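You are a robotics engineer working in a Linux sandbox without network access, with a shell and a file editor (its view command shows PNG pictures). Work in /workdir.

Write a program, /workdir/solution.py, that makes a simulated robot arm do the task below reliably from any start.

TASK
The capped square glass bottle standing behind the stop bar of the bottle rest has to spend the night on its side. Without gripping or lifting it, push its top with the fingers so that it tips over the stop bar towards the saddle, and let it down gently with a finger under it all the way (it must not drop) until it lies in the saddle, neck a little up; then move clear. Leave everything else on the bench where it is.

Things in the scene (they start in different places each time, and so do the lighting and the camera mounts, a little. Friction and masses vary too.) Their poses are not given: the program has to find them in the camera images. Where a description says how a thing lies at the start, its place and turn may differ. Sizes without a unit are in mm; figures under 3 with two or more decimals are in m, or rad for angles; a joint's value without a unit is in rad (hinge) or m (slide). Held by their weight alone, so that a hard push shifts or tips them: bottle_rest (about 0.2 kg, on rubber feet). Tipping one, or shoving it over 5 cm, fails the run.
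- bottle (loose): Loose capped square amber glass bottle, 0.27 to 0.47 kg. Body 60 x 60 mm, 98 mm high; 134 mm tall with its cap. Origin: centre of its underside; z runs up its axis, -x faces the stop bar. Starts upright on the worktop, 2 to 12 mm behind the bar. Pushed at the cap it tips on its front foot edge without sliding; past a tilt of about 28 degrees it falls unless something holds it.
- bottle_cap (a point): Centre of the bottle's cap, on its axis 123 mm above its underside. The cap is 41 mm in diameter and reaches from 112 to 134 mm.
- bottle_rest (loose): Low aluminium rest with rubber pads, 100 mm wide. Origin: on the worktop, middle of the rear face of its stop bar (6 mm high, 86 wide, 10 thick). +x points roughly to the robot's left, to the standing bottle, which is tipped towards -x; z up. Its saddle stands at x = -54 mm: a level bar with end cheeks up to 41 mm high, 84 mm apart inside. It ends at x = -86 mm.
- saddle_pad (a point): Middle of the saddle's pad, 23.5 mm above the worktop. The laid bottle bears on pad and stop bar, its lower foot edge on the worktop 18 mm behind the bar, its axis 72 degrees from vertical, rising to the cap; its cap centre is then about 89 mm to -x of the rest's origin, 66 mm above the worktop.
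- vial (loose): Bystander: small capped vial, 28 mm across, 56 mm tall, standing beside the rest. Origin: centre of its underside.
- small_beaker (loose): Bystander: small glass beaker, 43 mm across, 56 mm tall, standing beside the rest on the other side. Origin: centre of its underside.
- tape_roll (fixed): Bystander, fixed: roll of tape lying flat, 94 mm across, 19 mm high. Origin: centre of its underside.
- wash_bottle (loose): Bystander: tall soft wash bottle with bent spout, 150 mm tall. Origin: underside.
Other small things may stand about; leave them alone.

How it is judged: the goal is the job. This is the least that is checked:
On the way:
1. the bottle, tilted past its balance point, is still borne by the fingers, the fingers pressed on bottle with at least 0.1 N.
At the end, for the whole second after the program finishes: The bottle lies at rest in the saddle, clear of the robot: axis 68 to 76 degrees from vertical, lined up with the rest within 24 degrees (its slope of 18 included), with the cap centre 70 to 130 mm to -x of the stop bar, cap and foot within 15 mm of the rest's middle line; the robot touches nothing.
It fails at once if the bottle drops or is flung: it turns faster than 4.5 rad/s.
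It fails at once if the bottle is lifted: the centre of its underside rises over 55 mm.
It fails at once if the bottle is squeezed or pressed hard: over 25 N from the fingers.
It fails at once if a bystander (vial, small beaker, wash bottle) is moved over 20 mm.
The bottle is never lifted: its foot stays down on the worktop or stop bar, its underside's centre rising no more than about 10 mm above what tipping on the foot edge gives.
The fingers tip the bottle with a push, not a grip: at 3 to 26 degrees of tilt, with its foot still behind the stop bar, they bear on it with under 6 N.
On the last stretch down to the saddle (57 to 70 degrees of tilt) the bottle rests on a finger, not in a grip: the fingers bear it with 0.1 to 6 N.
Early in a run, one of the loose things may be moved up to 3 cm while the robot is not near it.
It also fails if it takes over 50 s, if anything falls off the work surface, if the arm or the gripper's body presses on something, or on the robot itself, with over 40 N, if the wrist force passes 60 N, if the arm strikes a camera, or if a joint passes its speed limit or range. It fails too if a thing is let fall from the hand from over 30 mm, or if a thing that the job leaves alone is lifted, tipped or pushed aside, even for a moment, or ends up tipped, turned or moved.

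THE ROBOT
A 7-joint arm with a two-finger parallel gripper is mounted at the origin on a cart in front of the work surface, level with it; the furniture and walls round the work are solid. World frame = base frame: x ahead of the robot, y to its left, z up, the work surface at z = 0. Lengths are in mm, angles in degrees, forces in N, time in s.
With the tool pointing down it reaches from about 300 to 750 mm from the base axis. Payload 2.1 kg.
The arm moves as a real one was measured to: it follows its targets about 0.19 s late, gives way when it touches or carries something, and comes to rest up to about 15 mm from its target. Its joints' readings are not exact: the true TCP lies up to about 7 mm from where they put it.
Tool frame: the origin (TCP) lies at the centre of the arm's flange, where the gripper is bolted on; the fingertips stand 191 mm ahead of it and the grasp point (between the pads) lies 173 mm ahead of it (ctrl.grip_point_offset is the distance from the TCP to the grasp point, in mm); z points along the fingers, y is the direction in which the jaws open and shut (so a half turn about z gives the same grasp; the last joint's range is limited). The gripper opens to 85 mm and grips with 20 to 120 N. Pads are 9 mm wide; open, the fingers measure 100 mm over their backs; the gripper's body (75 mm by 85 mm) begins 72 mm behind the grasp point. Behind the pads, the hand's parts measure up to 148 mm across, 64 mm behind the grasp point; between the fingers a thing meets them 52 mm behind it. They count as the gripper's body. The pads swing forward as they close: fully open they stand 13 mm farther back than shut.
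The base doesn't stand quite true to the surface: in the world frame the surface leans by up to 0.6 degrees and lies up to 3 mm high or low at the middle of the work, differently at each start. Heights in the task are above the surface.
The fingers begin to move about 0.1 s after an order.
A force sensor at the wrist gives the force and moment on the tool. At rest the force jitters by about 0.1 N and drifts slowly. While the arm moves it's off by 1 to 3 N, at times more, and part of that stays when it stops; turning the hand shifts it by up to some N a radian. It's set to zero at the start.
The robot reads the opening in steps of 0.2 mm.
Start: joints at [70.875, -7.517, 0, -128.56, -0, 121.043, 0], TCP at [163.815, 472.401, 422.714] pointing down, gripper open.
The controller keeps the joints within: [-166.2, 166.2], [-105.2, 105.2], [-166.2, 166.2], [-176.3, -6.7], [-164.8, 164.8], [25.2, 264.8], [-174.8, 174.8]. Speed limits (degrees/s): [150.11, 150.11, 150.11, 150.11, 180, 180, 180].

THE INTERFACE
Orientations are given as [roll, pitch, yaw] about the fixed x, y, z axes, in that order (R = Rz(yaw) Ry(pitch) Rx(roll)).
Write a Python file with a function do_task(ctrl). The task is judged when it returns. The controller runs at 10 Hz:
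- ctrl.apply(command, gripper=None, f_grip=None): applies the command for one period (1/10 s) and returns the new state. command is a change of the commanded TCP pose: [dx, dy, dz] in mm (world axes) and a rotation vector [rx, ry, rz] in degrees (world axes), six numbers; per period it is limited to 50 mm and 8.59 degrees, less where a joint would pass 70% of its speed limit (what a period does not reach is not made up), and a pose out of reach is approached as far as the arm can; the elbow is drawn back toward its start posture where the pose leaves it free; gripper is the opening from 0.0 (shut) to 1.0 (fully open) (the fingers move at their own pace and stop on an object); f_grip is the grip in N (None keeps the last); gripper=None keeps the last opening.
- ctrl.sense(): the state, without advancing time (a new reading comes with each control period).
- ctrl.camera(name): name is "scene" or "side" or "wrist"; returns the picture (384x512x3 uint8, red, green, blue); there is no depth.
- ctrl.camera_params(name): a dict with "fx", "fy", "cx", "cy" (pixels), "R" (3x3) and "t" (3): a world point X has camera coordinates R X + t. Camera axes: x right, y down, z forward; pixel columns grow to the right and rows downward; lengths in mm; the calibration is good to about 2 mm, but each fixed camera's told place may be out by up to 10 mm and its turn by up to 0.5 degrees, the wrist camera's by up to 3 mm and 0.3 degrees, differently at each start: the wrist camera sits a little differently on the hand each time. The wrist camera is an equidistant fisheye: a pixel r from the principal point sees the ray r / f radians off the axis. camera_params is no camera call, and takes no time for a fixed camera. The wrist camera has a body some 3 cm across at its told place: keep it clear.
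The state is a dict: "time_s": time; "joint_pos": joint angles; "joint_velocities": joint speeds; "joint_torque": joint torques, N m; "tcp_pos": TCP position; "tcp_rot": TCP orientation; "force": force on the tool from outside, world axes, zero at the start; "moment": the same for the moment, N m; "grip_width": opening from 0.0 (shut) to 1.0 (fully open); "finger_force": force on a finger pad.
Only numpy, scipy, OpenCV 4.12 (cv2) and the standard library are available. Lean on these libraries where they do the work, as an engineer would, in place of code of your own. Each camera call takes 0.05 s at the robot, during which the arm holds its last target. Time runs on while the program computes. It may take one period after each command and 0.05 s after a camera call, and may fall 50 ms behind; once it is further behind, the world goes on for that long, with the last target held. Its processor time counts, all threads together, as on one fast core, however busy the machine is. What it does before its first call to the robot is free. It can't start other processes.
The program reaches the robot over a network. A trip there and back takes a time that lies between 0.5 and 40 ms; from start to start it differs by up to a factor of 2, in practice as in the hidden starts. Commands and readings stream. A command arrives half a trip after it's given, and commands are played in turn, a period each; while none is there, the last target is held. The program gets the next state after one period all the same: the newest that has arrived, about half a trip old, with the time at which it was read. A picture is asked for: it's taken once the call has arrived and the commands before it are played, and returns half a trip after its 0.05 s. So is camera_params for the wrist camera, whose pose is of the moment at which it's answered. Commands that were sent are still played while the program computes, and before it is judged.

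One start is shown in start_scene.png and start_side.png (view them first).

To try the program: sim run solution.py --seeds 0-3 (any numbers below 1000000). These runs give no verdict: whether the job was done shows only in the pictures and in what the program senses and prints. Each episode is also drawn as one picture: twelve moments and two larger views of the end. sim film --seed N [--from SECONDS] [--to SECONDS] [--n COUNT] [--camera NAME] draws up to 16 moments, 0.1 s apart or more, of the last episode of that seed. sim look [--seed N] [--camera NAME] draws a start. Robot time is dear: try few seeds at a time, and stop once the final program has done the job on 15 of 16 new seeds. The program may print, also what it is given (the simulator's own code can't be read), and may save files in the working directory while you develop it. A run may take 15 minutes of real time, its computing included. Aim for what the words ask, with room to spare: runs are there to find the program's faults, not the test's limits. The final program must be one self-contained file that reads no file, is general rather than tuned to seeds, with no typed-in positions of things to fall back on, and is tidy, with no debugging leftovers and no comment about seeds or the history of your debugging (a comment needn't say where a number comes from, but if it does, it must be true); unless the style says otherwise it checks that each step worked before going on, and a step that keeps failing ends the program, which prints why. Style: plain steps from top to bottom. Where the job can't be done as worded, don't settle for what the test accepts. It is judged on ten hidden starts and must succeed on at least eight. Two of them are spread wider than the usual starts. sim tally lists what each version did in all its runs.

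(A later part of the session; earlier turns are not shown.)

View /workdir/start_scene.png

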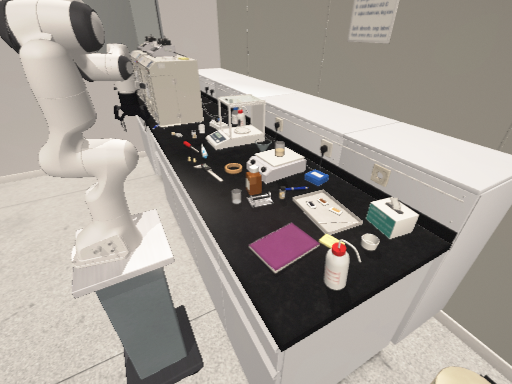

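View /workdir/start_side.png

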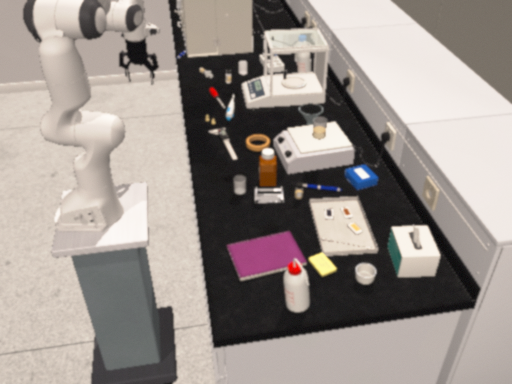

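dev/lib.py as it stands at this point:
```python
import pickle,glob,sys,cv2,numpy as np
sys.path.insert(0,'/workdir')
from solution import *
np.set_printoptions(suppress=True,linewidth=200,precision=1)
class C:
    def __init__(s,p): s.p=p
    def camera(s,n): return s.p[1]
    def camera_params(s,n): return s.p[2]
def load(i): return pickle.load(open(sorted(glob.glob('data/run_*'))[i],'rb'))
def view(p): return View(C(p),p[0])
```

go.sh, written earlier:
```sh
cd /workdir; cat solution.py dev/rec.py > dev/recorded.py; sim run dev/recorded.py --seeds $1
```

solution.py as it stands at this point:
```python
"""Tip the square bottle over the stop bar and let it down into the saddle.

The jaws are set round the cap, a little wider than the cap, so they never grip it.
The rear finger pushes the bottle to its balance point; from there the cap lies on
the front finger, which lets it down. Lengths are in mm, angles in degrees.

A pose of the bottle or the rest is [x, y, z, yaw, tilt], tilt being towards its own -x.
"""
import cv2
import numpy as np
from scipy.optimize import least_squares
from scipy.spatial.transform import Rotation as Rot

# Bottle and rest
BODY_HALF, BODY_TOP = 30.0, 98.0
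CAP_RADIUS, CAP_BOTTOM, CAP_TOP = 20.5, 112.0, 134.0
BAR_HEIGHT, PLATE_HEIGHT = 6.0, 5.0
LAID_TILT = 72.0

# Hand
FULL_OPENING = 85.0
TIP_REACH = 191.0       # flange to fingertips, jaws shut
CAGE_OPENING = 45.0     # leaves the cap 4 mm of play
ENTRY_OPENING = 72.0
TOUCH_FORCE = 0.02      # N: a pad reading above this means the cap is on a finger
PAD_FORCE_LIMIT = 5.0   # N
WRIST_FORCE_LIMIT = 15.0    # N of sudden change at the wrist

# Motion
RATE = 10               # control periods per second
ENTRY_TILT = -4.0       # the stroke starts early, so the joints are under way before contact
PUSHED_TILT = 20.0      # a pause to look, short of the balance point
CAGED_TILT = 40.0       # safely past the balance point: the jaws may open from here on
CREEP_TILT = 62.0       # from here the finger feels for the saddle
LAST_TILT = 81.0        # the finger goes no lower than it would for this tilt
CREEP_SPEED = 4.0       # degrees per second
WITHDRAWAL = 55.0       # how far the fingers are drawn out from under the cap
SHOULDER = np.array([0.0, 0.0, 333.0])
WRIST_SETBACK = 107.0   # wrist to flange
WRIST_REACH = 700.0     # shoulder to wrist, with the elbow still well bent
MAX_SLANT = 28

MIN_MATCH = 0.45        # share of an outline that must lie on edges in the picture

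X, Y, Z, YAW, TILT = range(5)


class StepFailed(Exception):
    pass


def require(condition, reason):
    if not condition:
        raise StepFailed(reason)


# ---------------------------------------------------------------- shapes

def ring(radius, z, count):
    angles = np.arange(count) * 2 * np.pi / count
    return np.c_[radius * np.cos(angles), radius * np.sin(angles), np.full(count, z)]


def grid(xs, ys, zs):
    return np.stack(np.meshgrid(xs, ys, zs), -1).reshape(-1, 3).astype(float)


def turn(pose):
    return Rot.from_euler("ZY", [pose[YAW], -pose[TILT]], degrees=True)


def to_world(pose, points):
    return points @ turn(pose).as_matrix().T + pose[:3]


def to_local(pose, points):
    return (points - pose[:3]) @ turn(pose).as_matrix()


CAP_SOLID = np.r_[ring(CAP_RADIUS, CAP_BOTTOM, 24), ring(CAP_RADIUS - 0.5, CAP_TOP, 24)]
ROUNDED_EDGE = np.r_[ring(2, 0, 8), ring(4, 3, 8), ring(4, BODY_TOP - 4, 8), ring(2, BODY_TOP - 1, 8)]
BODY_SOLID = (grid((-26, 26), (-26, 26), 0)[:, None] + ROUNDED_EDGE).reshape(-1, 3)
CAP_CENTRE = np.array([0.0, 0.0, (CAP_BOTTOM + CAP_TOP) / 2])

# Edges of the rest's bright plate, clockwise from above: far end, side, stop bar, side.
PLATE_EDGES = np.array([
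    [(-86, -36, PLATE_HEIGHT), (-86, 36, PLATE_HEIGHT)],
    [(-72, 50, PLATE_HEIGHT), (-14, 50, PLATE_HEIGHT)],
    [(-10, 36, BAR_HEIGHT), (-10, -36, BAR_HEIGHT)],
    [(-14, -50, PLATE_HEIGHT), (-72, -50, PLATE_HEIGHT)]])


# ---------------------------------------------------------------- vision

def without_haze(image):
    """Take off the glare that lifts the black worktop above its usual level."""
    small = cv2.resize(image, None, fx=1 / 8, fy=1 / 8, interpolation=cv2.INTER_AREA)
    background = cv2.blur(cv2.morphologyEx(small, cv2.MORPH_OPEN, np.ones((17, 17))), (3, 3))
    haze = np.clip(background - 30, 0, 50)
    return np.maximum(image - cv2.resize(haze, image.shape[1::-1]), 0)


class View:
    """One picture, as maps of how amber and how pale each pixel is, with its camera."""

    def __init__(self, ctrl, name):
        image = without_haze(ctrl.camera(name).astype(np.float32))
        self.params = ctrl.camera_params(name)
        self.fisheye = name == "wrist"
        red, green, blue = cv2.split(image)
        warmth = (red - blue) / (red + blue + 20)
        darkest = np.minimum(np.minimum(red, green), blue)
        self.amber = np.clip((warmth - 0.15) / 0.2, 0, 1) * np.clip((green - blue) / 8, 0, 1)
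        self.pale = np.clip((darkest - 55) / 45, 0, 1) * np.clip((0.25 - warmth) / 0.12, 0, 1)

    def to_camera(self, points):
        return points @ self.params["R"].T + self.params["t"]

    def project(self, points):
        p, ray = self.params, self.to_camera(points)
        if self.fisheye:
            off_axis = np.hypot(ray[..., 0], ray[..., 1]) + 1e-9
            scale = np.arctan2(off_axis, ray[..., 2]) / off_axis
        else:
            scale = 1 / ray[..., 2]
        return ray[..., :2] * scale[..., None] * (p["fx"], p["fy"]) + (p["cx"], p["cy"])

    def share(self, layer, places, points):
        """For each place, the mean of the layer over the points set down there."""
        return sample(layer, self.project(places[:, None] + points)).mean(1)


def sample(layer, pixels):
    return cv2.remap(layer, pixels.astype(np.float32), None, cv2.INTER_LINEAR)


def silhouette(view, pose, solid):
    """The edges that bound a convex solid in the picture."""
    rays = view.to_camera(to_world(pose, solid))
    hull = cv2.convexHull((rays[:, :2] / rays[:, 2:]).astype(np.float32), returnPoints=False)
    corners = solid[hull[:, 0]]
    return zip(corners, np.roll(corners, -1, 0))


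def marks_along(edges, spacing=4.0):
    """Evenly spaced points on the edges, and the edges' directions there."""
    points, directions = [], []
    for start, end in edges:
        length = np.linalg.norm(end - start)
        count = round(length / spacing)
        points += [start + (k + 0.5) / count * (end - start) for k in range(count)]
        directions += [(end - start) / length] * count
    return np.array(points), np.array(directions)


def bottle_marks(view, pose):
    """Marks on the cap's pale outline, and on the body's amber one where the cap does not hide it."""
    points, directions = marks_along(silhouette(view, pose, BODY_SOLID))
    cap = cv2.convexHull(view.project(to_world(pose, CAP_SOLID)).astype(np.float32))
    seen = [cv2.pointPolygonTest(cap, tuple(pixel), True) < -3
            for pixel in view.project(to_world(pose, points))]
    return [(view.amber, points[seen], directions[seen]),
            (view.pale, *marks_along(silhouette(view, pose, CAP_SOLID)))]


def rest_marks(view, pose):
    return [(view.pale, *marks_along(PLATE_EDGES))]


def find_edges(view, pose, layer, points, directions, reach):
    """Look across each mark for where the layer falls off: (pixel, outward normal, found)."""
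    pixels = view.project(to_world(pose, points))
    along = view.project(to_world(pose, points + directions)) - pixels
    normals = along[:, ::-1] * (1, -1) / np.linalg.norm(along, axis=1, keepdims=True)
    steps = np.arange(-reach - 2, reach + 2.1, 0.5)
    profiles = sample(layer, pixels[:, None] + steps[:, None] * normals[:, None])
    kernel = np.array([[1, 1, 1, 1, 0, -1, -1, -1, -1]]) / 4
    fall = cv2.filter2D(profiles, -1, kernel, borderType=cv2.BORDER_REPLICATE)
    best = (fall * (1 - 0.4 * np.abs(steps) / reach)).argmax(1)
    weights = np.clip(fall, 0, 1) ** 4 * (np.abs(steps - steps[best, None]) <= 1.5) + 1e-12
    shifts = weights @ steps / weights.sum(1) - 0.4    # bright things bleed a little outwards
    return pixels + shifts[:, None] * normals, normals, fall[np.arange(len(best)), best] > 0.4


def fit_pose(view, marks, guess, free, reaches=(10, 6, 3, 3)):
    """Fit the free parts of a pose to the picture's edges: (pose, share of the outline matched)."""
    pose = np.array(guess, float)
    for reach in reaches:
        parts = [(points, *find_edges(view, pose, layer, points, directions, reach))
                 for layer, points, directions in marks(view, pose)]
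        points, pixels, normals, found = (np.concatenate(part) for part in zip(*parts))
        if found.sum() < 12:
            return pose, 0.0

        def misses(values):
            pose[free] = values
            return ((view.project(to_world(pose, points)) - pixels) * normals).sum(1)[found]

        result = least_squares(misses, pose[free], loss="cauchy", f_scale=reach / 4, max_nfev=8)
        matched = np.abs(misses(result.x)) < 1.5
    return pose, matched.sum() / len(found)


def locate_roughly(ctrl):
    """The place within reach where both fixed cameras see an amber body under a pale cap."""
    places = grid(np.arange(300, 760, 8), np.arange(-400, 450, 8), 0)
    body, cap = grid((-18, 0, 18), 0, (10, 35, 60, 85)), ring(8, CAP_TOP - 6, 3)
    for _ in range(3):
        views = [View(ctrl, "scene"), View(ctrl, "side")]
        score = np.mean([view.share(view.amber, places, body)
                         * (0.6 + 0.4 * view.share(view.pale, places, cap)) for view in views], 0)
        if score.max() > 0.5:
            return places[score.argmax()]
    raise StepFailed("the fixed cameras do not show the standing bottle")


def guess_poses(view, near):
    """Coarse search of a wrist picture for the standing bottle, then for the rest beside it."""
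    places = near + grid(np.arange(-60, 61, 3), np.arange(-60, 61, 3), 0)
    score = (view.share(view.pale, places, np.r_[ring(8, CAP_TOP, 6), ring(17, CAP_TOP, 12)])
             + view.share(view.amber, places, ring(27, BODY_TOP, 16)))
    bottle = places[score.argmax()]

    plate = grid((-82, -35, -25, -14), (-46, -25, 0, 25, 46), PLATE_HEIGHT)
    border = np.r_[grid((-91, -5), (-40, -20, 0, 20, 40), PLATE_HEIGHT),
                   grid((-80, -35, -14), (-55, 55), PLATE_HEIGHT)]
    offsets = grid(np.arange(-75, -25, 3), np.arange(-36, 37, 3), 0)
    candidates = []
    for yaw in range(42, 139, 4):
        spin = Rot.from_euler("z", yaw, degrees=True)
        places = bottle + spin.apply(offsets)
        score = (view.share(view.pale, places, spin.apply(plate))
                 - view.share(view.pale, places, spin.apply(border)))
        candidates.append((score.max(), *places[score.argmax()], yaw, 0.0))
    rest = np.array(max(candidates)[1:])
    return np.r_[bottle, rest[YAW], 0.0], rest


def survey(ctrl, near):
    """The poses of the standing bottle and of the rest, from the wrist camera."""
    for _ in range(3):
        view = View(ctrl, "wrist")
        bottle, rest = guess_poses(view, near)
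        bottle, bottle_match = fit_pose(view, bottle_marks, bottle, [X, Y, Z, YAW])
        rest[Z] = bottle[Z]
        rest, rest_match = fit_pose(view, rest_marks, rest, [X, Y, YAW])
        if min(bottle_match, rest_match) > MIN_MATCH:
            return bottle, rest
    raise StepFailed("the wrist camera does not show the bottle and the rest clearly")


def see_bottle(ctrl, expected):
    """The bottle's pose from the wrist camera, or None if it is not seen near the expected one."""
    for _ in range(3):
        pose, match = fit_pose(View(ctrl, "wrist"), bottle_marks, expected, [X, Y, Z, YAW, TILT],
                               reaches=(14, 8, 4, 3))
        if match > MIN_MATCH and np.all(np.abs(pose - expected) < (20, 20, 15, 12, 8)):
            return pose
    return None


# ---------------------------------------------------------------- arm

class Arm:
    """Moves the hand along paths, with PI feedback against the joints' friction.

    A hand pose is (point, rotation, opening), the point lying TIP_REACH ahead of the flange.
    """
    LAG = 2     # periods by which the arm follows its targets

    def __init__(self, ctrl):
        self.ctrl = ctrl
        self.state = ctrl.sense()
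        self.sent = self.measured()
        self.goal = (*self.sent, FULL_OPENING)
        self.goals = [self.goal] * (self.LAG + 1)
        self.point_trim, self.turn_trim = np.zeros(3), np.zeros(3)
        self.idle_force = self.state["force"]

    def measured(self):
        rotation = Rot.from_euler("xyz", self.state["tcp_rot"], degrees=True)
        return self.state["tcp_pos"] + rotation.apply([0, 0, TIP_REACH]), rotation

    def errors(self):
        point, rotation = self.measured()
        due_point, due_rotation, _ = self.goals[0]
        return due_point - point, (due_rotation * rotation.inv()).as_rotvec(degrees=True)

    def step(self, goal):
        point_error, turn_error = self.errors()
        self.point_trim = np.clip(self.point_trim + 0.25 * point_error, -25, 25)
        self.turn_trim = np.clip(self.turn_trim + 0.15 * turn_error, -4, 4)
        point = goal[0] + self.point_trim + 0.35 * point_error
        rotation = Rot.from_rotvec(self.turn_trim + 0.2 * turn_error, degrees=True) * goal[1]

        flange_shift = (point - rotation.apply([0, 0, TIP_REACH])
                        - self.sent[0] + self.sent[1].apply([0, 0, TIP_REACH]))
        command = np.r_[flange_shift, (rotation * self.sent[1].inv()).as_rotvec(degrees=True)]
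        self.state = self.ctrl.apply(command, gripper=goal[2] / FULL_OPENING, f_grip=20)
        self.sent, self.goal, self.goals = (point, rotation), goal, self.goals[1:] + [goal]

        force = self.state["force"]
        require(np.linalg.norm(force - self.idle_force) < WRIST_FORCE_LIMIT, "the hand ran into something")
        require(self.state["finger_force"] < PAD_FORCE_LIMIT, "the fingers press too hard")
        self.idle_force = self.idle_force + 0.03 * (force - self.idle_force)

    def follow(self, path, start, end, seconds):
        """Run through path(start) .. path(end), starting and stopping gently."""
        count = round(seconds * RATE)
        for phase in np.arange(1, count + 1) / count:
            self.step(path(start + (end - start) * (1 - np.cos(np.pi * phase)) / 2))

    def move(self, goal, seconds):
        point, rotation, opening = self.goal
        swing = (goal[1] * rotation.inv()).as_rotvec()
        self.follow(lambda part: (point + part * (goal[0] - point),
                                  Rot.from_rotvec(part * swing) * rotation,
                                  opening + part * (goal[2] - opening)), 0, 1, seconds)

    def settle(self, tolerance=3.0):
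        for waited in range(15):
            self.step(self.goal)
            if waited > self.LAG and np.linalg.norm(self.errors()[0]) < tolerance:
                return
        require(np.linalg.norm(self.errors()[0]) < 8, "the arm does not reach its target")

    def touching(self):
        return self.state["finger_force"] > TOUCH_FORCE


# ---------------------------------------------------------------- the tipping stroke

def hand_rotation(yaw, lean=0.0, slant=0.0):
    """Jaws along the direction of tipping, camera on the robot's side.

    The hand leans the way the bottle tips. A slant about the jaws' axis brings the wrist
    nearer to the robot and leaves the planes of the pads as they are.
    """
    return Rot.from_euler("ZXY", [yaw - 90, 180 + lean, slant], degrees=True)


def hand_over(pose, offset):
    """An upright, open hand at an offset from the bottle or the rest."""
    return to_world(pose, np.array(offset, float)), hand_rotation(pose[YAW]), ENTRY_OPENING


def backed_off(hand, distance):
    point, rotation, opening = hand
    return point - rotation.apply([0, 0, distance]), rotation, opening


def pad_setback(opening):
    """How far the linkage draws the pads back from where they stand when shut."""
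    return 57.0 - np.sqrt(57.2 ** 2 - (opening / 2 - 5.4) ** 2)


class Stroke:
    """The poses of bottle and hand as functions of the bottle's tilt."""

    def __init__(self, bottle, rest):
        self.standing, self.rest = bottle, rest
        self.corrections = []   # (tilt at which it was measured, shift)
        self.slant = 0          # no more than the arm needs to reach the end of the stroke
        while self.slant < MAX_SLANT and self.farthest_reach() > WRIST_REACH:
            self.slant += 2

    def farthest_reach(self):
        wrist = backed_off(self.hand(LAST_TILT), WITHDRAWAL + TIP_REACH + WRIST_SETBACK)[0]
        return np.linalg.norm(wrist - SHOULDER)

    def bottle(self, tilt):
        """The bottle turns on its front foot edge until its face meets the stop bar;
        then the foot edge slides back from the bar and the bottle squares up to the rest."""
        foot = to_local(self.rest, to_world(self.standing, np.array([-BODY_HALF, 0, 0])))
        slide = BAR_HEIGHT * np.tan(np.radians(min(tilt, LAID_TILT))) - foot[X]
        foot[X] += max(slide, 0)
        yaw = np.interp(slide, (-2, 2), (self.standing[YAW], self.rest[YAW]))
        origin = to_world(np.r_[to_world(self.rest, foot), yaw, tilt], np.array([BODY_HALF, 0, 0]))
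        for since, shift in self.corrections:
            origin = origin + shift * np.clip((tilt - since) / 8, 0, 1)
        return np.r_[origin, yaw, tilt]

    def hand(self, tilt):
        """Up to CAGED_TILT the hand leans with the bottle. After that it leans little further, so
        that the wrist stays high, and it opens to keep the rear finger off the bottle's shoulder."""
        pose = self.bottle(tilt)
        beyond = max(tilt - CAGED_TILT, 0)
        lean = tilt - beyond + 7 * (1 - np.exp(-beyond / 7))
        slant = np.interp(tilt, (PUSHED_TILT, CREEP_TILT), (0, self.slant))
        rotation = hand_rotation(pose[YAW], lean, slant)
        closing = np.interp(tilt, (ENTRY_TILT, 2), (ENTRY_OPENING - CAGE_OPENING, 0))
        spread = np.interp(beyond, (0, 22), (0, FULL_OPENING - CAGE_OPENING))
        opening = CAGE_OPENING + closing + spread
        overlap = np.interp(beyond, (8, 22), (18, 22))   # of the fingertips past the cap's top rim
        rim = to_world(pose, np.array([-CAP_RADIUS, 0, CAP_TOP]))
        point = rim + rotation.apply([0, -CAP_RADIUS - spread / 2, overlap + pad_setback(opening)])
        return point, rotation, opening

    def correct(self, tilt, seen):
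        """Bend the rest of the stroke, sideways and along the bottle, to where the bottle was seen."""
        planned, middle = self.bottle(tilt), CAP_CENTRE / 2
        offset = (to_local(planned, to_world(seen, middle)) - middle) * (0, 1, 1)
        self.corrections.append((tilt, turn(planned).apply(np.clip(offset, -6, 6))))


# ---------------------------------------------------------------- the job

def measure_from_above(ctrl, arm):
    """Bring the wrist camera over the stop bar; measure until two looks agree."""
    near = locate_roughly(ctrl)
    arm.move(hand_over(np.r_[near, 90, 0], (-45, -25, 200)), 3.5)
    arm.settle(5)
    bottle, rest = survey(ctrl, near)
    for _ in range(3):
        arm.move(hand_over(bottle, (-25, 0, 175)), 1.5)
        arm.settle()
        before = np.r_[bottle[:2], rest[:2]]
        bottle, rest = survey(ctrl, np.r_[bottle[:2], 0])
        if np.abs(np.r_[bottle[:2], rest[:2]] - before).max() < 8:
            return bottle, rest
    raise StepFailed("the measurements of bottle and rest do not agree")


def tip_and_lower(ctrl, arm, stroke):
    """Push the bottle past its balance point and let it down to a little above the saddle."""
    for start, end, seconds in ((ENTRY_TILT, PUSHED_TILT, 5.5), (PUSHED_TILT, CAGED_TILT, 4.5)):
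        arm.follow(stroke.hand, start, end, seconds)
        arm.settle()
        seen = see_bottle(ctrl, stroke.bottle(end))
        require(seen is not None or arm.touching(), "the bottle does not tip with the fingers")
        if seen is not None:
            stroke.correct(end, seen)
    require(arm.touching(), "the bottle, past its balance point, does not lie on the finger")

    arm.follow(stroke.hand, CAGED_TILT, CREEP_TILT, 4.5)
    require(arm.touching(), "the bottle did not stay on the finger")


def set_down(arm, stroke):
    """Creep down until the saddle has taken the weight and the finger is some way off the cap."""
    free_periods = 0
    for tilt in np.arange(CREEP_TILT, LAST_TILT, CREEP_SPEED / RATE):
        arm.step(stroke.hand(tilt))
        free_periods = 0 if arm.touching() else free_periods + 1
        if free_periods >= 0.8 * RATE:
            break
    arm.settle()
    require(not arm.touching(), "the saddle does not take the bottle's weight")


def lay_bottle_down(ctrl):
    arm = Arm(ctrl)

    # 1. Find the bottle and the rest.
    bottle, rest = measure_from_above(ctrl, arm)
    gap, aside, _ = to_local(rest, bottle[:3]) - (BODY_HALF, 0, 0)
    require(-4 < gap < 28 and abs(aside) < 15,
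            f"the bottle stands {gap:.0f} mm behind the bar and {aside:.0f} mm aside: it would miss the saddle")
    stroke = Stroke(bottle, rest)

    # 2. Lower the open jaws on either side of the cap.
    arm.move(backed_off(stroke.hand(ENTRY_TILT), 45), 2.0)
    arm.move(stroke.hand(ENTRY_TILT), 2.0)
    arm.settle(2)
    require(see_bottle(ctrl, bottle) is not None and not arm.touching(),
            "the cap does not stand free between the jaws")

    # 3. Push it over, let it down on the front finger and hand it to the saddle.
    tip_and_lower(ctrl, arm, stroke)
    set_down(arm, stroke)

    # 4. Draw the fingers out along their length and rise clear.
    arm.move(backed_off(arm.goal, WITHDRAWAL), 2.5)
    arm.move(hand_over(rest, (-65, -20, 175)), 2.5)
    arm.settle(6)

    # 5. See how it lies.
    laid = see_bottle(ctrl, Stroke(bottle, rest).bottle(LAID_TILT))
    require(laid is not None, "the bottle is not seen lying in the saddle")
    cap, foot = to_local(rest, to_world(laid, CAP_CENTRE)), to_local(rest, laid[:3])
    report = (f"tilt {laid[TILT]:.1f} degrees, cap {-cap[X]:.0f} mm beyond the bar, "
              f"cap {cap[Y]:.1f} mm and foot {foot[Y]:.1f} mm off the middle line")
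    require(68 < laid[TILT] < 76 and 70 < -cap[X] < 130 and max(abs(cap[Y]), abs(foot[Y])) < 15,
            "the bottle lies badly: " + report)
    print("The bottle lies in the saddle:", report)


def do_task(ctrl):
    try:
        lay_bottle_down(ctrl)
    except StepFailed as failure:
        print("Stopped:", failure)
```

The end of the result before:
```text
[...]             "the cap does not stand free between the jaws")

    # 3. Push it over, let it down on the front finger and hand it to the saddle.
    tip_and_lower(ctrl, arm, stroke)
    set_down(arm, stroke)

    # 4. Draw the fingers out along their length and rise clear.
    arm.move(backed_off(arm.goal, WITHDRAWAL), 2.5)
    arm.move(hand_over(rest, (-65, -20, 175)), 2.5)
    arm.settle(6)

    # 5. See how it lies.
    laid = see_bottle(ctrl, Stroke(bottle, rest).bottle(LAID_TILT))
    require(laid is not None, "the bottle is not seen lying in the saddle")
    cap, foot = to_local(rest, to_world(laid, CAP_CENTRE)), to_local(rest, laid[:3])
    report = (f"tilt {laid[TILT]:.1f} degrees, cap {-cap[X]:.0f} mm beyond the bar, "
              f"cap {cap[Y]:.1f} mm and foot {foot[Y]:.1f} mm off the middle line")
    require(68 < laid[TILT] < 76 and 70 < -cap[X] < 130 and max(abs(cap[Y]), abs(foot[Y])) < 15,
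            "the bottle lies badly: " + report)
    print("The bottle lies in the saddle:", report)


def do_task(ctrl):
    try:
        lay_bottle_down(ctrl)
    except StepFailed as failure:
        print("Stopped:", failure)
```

```bash
cd /workdir; python3 - <<'E'
s=open('solution.py').read()
s=s.replace('''f"the bottle stands {gap:.0f} mm behind the bar and {aside:.0f} mm aside: it would miss the saddle")''','''f"the bottle, {gap:.0f} mm behind the bar and {aside:.0f} mm aside, would miss the saddle")''')
s=s.replace("MAX_SLANT = 28\n","MAX_SLANT = 28          # of the hand about the jaws' axis, to gain reach\n")
s=s.replace("Bend the rest of the stroke","Shift the remaining stroke")
open('solution.py','w').write(s)
E
sim run solution.py --seeds 1000-1007
```

```text
seed 1000: ran (36.28 s, 0.12 s of it while the program computed)
  peaks (forces smoothed over 0.04 s; joint_speed as a share of its limit): {'wrist_N': 0.82, 'joint_speed': 0.26}
  printed:
    The bottle lies in the saddle: tilt 72.2 degrees, cap 92 mm beyond the bar, cap 4.0 mm and foot -1.1 mm off the middle line
seed 1001: ran (36.6 s, 0.14 s of it while the program computed)
  peaks (forces smoothed over 0.04 s; joint_speed as a share of its limit): {'wrist_N': 1.63, 'joint_speed': 0.21}
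  printed:
    The bottle lies in the saddle: tilt 72.1 degrees, cap 89 mm beyond the bar, cap 0.1 mm and foot 0.6 mm off the middle line
seed 1002: ran (36.53 s, 0.12 s of it while the program computed)
  peaks (forces smoothed over 0.04 s; joint_speed as a share of its limit): {'wrist_N': 1.65, 'joint_speed': 0.22}
  printed:
    The bottle lies in the saddle: tilt 71.4 degrees, cap 89 mm beyond the bar, cap -2.6 mm and foot 2.9 mm off the middle line
seed 1003: ran (36.13 s, 0.05 s of it while the program computed)
  peaks (forces smoothed over 0.04 s; joint_speed as a share of its limit): {'wrist_N': 1.35, 'joint_speed': 0.17}
  printed:
    The bottle lies in the saddle: tilt 71.6 degrees, cap 92 mm beyond the bar, cap -4.8 mm and foot 2.9 mm off the middle line
seed 1004: ran (37.46 s, 0.05 s of it while the program computed)
  peaks (forces smoothed over 0.04 s; joint_speed as a share of its limit): {'wrist_N': 0.99, 'joint_speed': 0.2}
  printed:
    The bottle lies in the saddle: tilt 72.2 degrees, cap 90 mm beyond the bar, cap 9.6 mm and foot 6.2 mm off the middle line
seed 1005: ran (36.6 s, 0.12 s of it while the program computed)
  peaks (forces smoothed over 0.04 s; joint_speed as a share of its limit): {'wrist_N': 0.77, 'joint_speed': 0.2}
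  printed:
    The bottle lies in the saddle: tilt 72.0 degrees, cap 92 mm beyond the bar, cap 5.6 mm and foot 4.9 mm off the middle line
seed 1006: ran (36.23 s, 0.1 s of it while the program computed)
  peaks (forces smoothed over 0.04 s; joint_speed as a share of its limit): {'wrist_N': 1.24, 'joint_speed': 0.19}
  printed:
    The bottle lies in the saddle: tilt 72.3 degrees, cap 94 mm beyond the bar, cap 1.6 mm and foot 1.6 mm off the middle line
seed 1007: ran (36.23 s, 0.05 s of it while the program computed)
  peaks (forces smoothed over 0.04 s; joint_speed as a share of its limit): {'wrist_N': 1.08, 'joint_speed': 0.22}
  printed:
    The bottle lies in the saddle: tilt 72.1 degrees, cap 93 mm beyond the bar, cap 9.6 mm and foot 8.1 mm off the middle line
seed 1000 drawn, picture: /workdir/pics/film_27_1000.png
seed 1001 drawn, picture: /workdir/pics/film_27_1001.png
seed 1002 drawn, picture: /workdir/pics/film_27_1002.png
seed 1003 drawn, picture: /workdir/pics/film_27_1003.png
seed 1004 drawn, picture: /workdir/pics/film_27_1004.png
seed 1005 drawn, picture: /workdir/pics/film_27_1005.png
seed 1006 drawn, picture: /workdir/pics/film_27_1006.png
seed 1007 drawn, picture: /workdir/pics/film_27_1007.png
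8 run
```

```bash
cd /workdir; python3 -c "
import cv2,numpy as np
I=[cv2.resize(cv2.imread(f'pics/film_27_{i}.png')[760:960,170:410],None,fx=2,fy=2,interpolation=cv2.INTER_CUBIC) for i in range(1000,1008)]
cv2.imwrite('pics/m.png',np.vstack([np.hstack(I[:4]),np.hstack(I[4:])]))
"; bash dev/go.sh 1004,1007; sim tally | tail -4
```

View /workdir/pics/m.png

```text
seed 1004: ran (37.47 s, 0.06 s of it while the program computed)
  peaks (forces smoothed over 0.04 s; joint_speed as a share of its limit): {'wrist_N': 0.99, 'joint_speed': 0.2}
  printed:
    5.0 bott [480.6 -54.9   1.1  87.4   0. ] d [1.6 3.1 1.1 1.4 0. ] q 0.75
    5.0 rest [482.6 -94.7   1.1  87.5   0. ] d [0.4 2.6 0.  1.5 0. ] q 0.94
    7.1 bott [483.2 -55.    0.7  88.4   0. ] d [2.7 2.8 0.7 2.4 0. ] q 0.95
    7.1 rest [484.8 -94.9   0.7  87.1   0. ] d [1.  2.3 0.  1.1 0. ] q 0.94
    gap/aside [9.7 3.6 0. ] dyaw 1.3 slant 0
    11.6 bott [483.7 -53.1   1.7  87.9  -0.4] d [ 0.5  2.   1.  -0.5 -0.4] q 0.93 cap/tool [  0.2   5.9 171.8] f 0.00
    17.6 bott [480.2 -56.7   9.6  87.7  18.6] d [-3.   0.2 -1.3 -0.7 -1.4] q 0.88 cap/tool [ -3.8  -2.4 182.7] f 0.11
    22.6 bott [477.  -62.3  17.8  88.2  40.6] d [-2.8 -0.7 -0.9 -0.2  0.6] q 0.89 cap/tool [ -4.2   3.2 181.8] f 0.20
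    36.1 bott [480.1 -67.4  29.6  85.5  72.3] d [-3.2 -0.4  0.4 -1.6  0.3] q 0.74 cap/tool [-27.5  22.2 300.3] f 0.00
    The bottle lies in the saddle: tilt 72.3 degrees, cap 90 mm beyond the bar, cap 9.3 mm and foot 6.1 mm off the middle line
    contact 13.4..29.4 maxF 0.50 free at [19.8 19.9 20.  20.1] max tool err [2.8 2.6 3.1] min z 51
    data/run_1799218947538.pkl
seed 1007: ran (36.23 s, 0.05 s of it while the program computed)
  peaks (forces smoothed over 0.04 s; joint_speed as a share of its limit): {'wrist_N': 1.08, 'joint_speed': 0.22}
  printed:
    4.2 bott [468.3  44.7  -1.8  77.4   0. ] d [ 2.3 -0.3 -1.8 -4.6  0. ] q 0.65
    4.2 rest [465.9   4.5  -1.8  79.8   0. ] d [-0.2  1.9  0.  -2.2  0. ] q 0.92
    6.3 bott [470.   45.2  -4.5  79.3   0. ] d [ 7.8 -2.5 -4.5  1.3  0. ] q 0.94
    6.3 rest [466.7   4.7  -4.5  79.3   0. ] d [1.4 0.6 0.  1.3 0. ] q 0.94
    gap/aside [10.4  4.3  0. ] dyaw -0.0 slant 0
    10.8 bott [469.6  46.5  -2.3  78.1  -0.7] d [-0.5  1.3  2.2 -1.1 -0.7] q 0.91 cap/tool [ -0.8   6.4 170.1] f 0.00
    16.8 bott [466.8  44.3   6.   78.2  19.5] d [-2.9  0.9  0.1 -1.1 -0.5] q 0.89 cap/tool [ -2.5  -0.8 183.7] f 0.10
    21.9 bott [462.2  39.7  14.2  78.9  41.6] d [-3.2  0.7 -0.7 -0.4  1.6] q 0.87 cap/tool [ -4.2   3.8 181.9] f 0.24
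    34.9 bott [463.   30.   27.   78.6  71.9] d [-4.6 -2.7  2.9 -0.7 -0.1] q 0.77 cap/tool [-33.4  26.2 297.6] f 0.00
    The bottle lies in the saddle: tilt 71.9 degrees, cap 93 mm beyond the bar, cap 9.7 mm and foot 8.3 mm off the middle line
    contact 12.6..28.2 maxF 0.53 free at [18.9 19. ] max tool err [2.8 2.2 2.2] min z 51
    data/run_1799218945246.pkl
seed 1004 drawn, picture: /workdir/pics/film_29_1004.png
seed 1007 drawn, picture: /workdir/pics/film_29_1007.png
2 run
version 6, dev/forced.py: 3 runs, on seeds 1,14,35; peak wrist force 2 N, highest fall 0 mm, largest shift of a thing to be left alone 1 mm
version 7, dev/forced.py: 2 runs, on seeds 1,35; peak wrist force 1 N, highest fall 0 mm, largest shift of a thing to be left alone 0 mm
version 8, solution.py as it stands: 8 runs, on seeds 1000-1007; peak wrist force 2 N, highest fall 0 mm, largest shift of a thing to be left alone 1 mm
version 9, dev/recorded.py: 2 runs, on seeds 1004,1007; peak wrist force 1 N, highest fall 0 mm, largest shift of a thing to be left alone 0 mm
```

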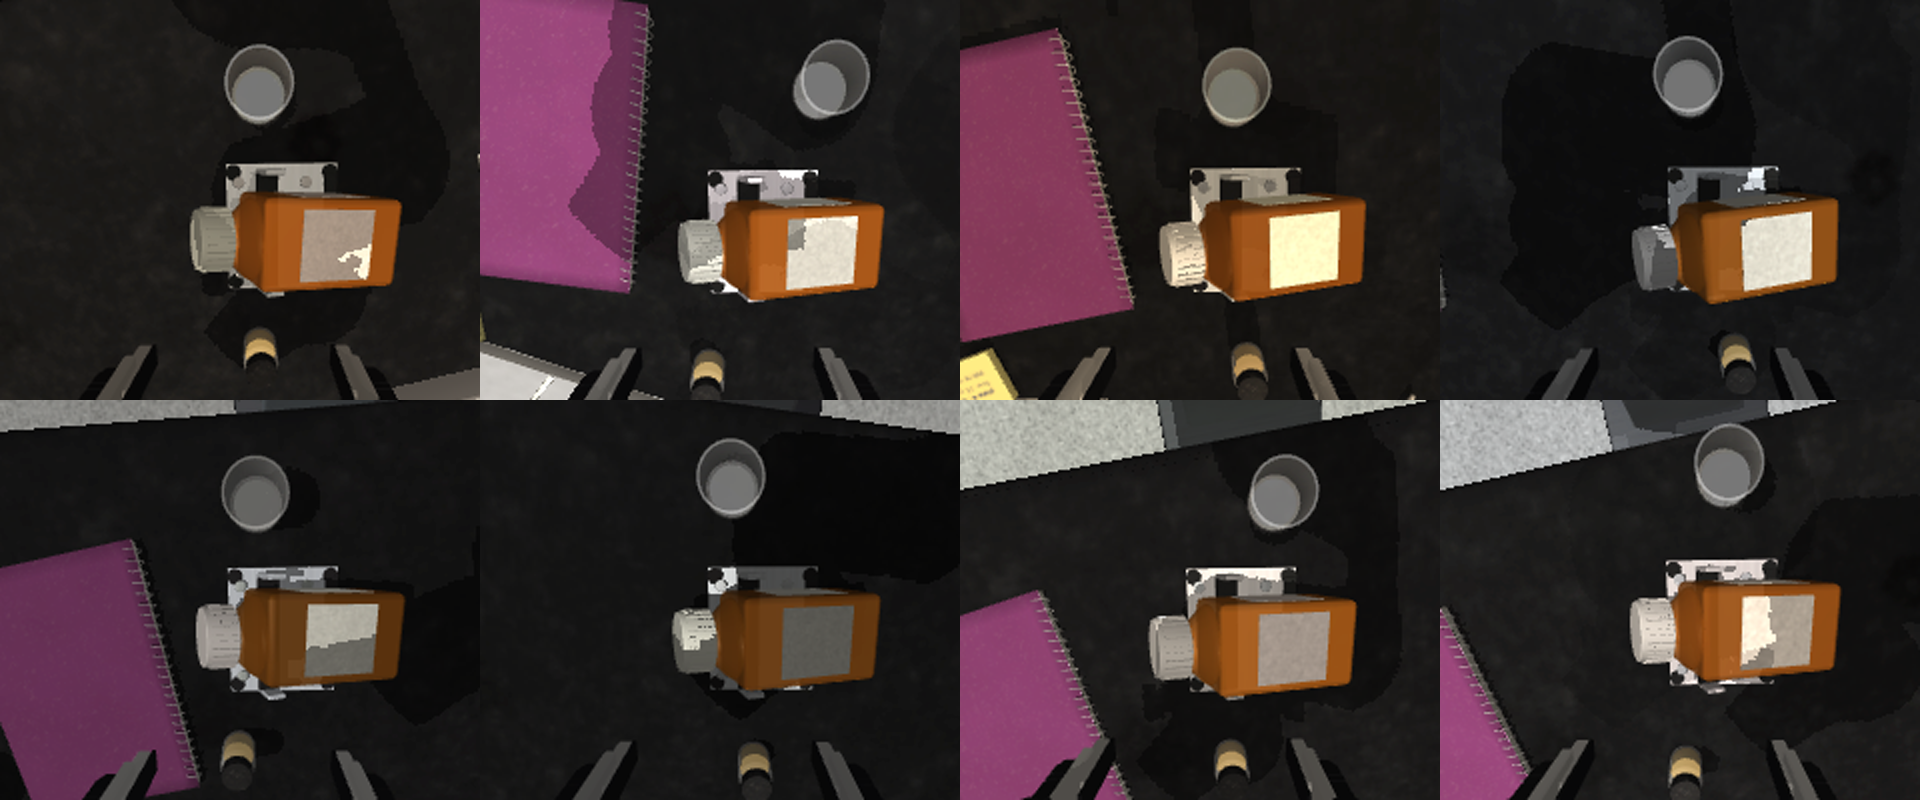

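```bash
cd /workdir; cat > dev/d.py <<'E'
from lib import *
for i in(-2,-1):
    pics,G=load(i);W=[p for p in pics if p[0]=='wrist']
    near=np.r_[G[90][0][:2],0]
    b,r=survey(C(W[1]),near);v=view(W[-1])
    l=see_bottle(C(W[-1]),Stroke(b,r).bottle(72))
    r2,q=fit_pose(v,rest_marks,r,[0,1,3],reaches=(5,3,3))
    print(r,r2,q,to_local(r2,to_world(l,CAP_CENTRE)),to_local(r2,l[:3]))
E
python3 dev/d.py; sim run solution.py --seeds 1008-1015; sim tally | tail -3
```

```text
[466.7   4.7  -4.4  79.3   0. ] [463.4   4.   -4.4  79.3   0. ] 0.421875 [-91.4   6.8  69.6] [25.5  5.2 31.5]
[484.8 -94.9   0.7  87.1   0. ] [482.5 -95.8   0.7  87.3   0. ] 0.421875 [-88.9   7.3  66.4] [28.2  3.7 28.9]
seed 1008: ran (36.2 s, 0.05 s of it while the program computed)
  peaks (forces smoothed over 0.04 s; joint_speed as a share of its limit): {'wrist_N': 1.23, 'joint_speed': 0.18}
  printed:
    The bottle lies in the saddle: tilt 71.8 degrees, cap 92 mm beyond the bar, cap 13.6 mm and foot 7.7 mm off the middle line
seed 1009: ran (36.35 s, 0.1 s of it while the program computed)
  peaks (forces smoothed over 0.04 s; joint_speed as a share of its limit): {'wrist_N': 0.98, 'joint_speed': 0.25}
  printed:
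    The bottle lies in the saddle: tilt 72.5 degrees, cap 94 mm beyond the bar, cap 4.7 mm and foot 2.8 mm off the middle line
seed 1010: ran (36.18 s, 0.05 s of it while the program computed)
  peaks (forces smoothed over 0.04 s; joint_speed as a share of its limit): {'wrist_N': 1.22, 'joint_speed': 0.15}
  printed:
    The bottle lies in the saddle: tilt 71.9 degrees, cap 93 mm beyond the bar, cap 6.7 mm and foot 4.0 mm off the middle line
seed 1011: ran (36.18 s, 0.11 s of it while the program computed)
  peaks (forces smoothed over 0.04 s; joint_speed as a share of its limit): {'wrist_N': 1.62, 'joint_speed': 0.26}
  printed:
    The bottle lies in the saddle: tilt 72.7 degrees, cap 92 mm beyond the bar, cap 1.7 mm and foot -0.1 mm off the middle line
seed 1012: ran (36.11 s, 0.13 s of it while the program computed)
  peaks (forces smoothed over 0.04 s; joint_speed as a share of its limit): {'wrist_N': 1.06, 'joint_speed': 0.16}
  printed:
    The bottle lies in the saddle: tilt 72.0 degrees, cap 92 mm beyond the bar, cap 7.1 mm and foot 5.6 mm off the middle line
seed 1013: ran (36.27 s)
  peaks (forces smoothed over 0.04 s; joint_speed as a share of its limit): {'wrist_N': 1.14, 'joint_speed': 0.18}
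  printed:
    The bottle lies in the saddle: tilt 72.0 degrees, cap 91 mm beyond the bar, cap -0.1 mm and foot -0.9 mm off the middle line
seed 1014: ran (36.05 s, 0.05 s of it while the program computed)
  peaks (forces smoothed over 0.04 s; joint_speed as a share of its limit): {'wrist_N': 1.1, 'joint_speed': 0.2}
  printed:
    The bottle lies in the saddle: tilt 71.8 degrees, cap 90 mm beyond the bar, cap 4.0 mm and foot -0.4 mm off the middle line
seed 1015: ran (36.38 s, 0.05 s of it while the program computed)
  peaks (forces smoothed over 0.04 s; joint_speed as a share of its limit): {'wrist_N': 1.07, 'joint_speed': 0.23}
  printed:
    The bottle lies in the saddle: tilt 72.5 degrees, cap 92 mm beyond the bar, cap -0.1 mm and foot -0.8 mm off the middle line
seed 1008 drawn, picture: /workdir/pics/film_37_1008.png
seed 1009 drawn, picture: /workdir/pics/film_37_1009.png
seed 1010 drawn, picture: /workdir/pics/film_37_1010.png
seed 1011 drawn, picture: /workdir/pics/film_37_1011.png
seed 1012 drawn, picture: /workdir/pics/film_37_1012.png
seed 1013 drawn, picture: /workdir/pics/film_37_1013.png
seed 1014 drawn, picture: /workdir/pics/film_37_1014.png
seed 1015 drawn, picture: /workdir/pics/film_37_1015.png
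8 run
version 7, dev/forced.py: 2 runs, on seeds 1,35; peak wrist force 1 N, highest fall 0 mm, largest shift of a thing to be left alone 0 mm
version 8, solution.py as it stands: 16 runs, on seeds 1000-1015; peak wrist force 2 N, highest fall 0 mm, largest shift of a thing to be left alone 1 mm
version 9, dev/recorded.py: 2 runs, on seeds 1004,1007; peak wrist force 1 N, highest fall 0 mm, largest shift of a thing to be left alone 0 mm
```

```bash
cd /workdir; bash dev/go.sh 1008; sed -i 's/in(-2,-1)/in(-1,)/' dev/d.py; python3 dev/d.py; python3 -c "
import cv2,numpy as np
I=[cv2.resize(cv2.imread(f'pics/film_37_{i}.png')[760:960,170:410],None,fx=2,fy=2,interpolation=cv2.INTER_CUBIC) for i in range(1008,1016)]
cv2.imwrite('pics/m.png',np.vstack([np.hstack(I[:4]),np.hstack(I[4:])]))
"; sim tally | tail -3
```

View /workdir/pics/m.png

```text
seed 1008: ran (36.25 s, 0.1 s of it while the program computed)
  peaks (forces smoothed over 0.04 s; joint_speed as a share of its limit): {'wrist_N': 1.21, 'joint_speed': 0.18}
  printed:
    4.2 bott [455.4  50.2   4.3 109.9   0. ] d [ 3.4  4.2  4.3 -0.1  0. ] q 0.90
    4.2 rest [475.2  10.4   4.3 111.4   0. ] d [-2.5 -0.2  0.   1.4  0. ] q 0.92
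    6.3 bott [457.   50.7   4.1 109.9   0. ] d [ 1.6 -2.5  4.1 -0.1  0. ] q 0.92
    6.3 rest [476.7  10.7   4.1 111.3   0. ] d [-0.8  0.5  0.   1.3  0. ] q 0.94
    gap/aside [14.5  3.8  0. ] dyaw -1.4 slant 0
    10.9 bott [457.4  52.7   5.3 109.2  -0.8] d [ 0.5  2.   1.2 -0.6 -0.8] q 0.90 cap/tool [  1.    5.2 171.2] f 0.00
    16.9 bott [455.1  47.5  13.2 108.7  19.3] d [-2.4 -1.5 -1.2 -1.1 -0.7] q 0.89 cap/tool [ -3.9  -0.7 182.4] f 0.12
    21.9 bott [454.2  41.8  20.6 109.1  40.9] d [-2.  -1.6 -1.9 -0.8  0.9] q 0.86 cap/tool [ -5.1   4.2 182.8] f 0.23
    34.9 bott [460.6  30.7  33.9 108.4  71.8] d [-1.8 -4.1  1.3 -2.9 -0.2] q 0.72 cap/tool [-30.9  25.1 299.1] f 0.00
    The bottle lies in the saddle: tilt 71.8 degrees, cap 92 mm beyond the bar, cap 13.6 mm and foot 7.7 mm off the middle line
    contact 12.6..28.2 maxF 0.58 free at [19.  19.1 19.2 19.3] max tool err [2.8 2.  3.9] min z 58
    data/run_1799219421109.pkl
seed 1008 drawn, picture: /workdir/pics/film_38_1008.png
1 run
[476.6  10.7   4.1 111.3   0. ] [474.3   9.2   4.1 112.    0. ] 0.4375 [-91.5  11.9  68.3] [25.1  4.6 29.8]
version 7, dev/forced.py: 2 runs, on seeds 1,35; peak wrist force 1 N, highest fall 0 mm, largest shift of a thing to be left alone 0 mm
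version 8, solution.py as it stands: 16 runs, on seeds 1000-1015; peak wrist force 2 N, highest fall 0 mm, largest shift of a thing to be left alone 1 mm
version 9, dev/recorded.py: 3 runs, on seeds 1004,1007-1008; peak wrist force 1 N, highest fall 0 mm, largest shift of a thing to be left alone 1 mm
```

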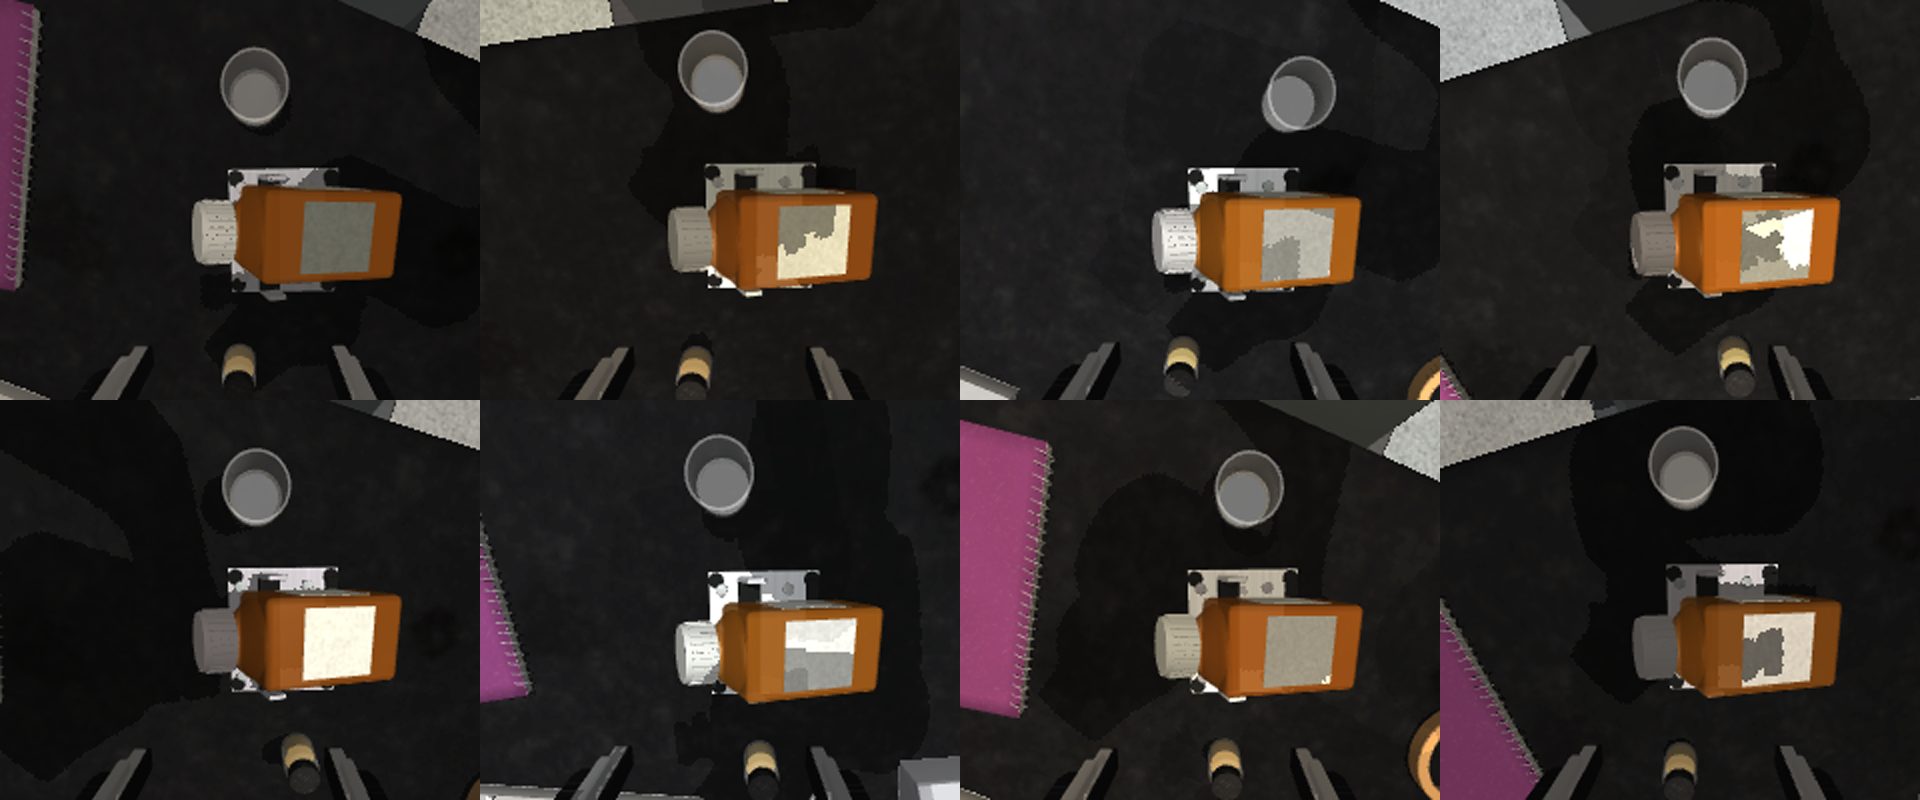

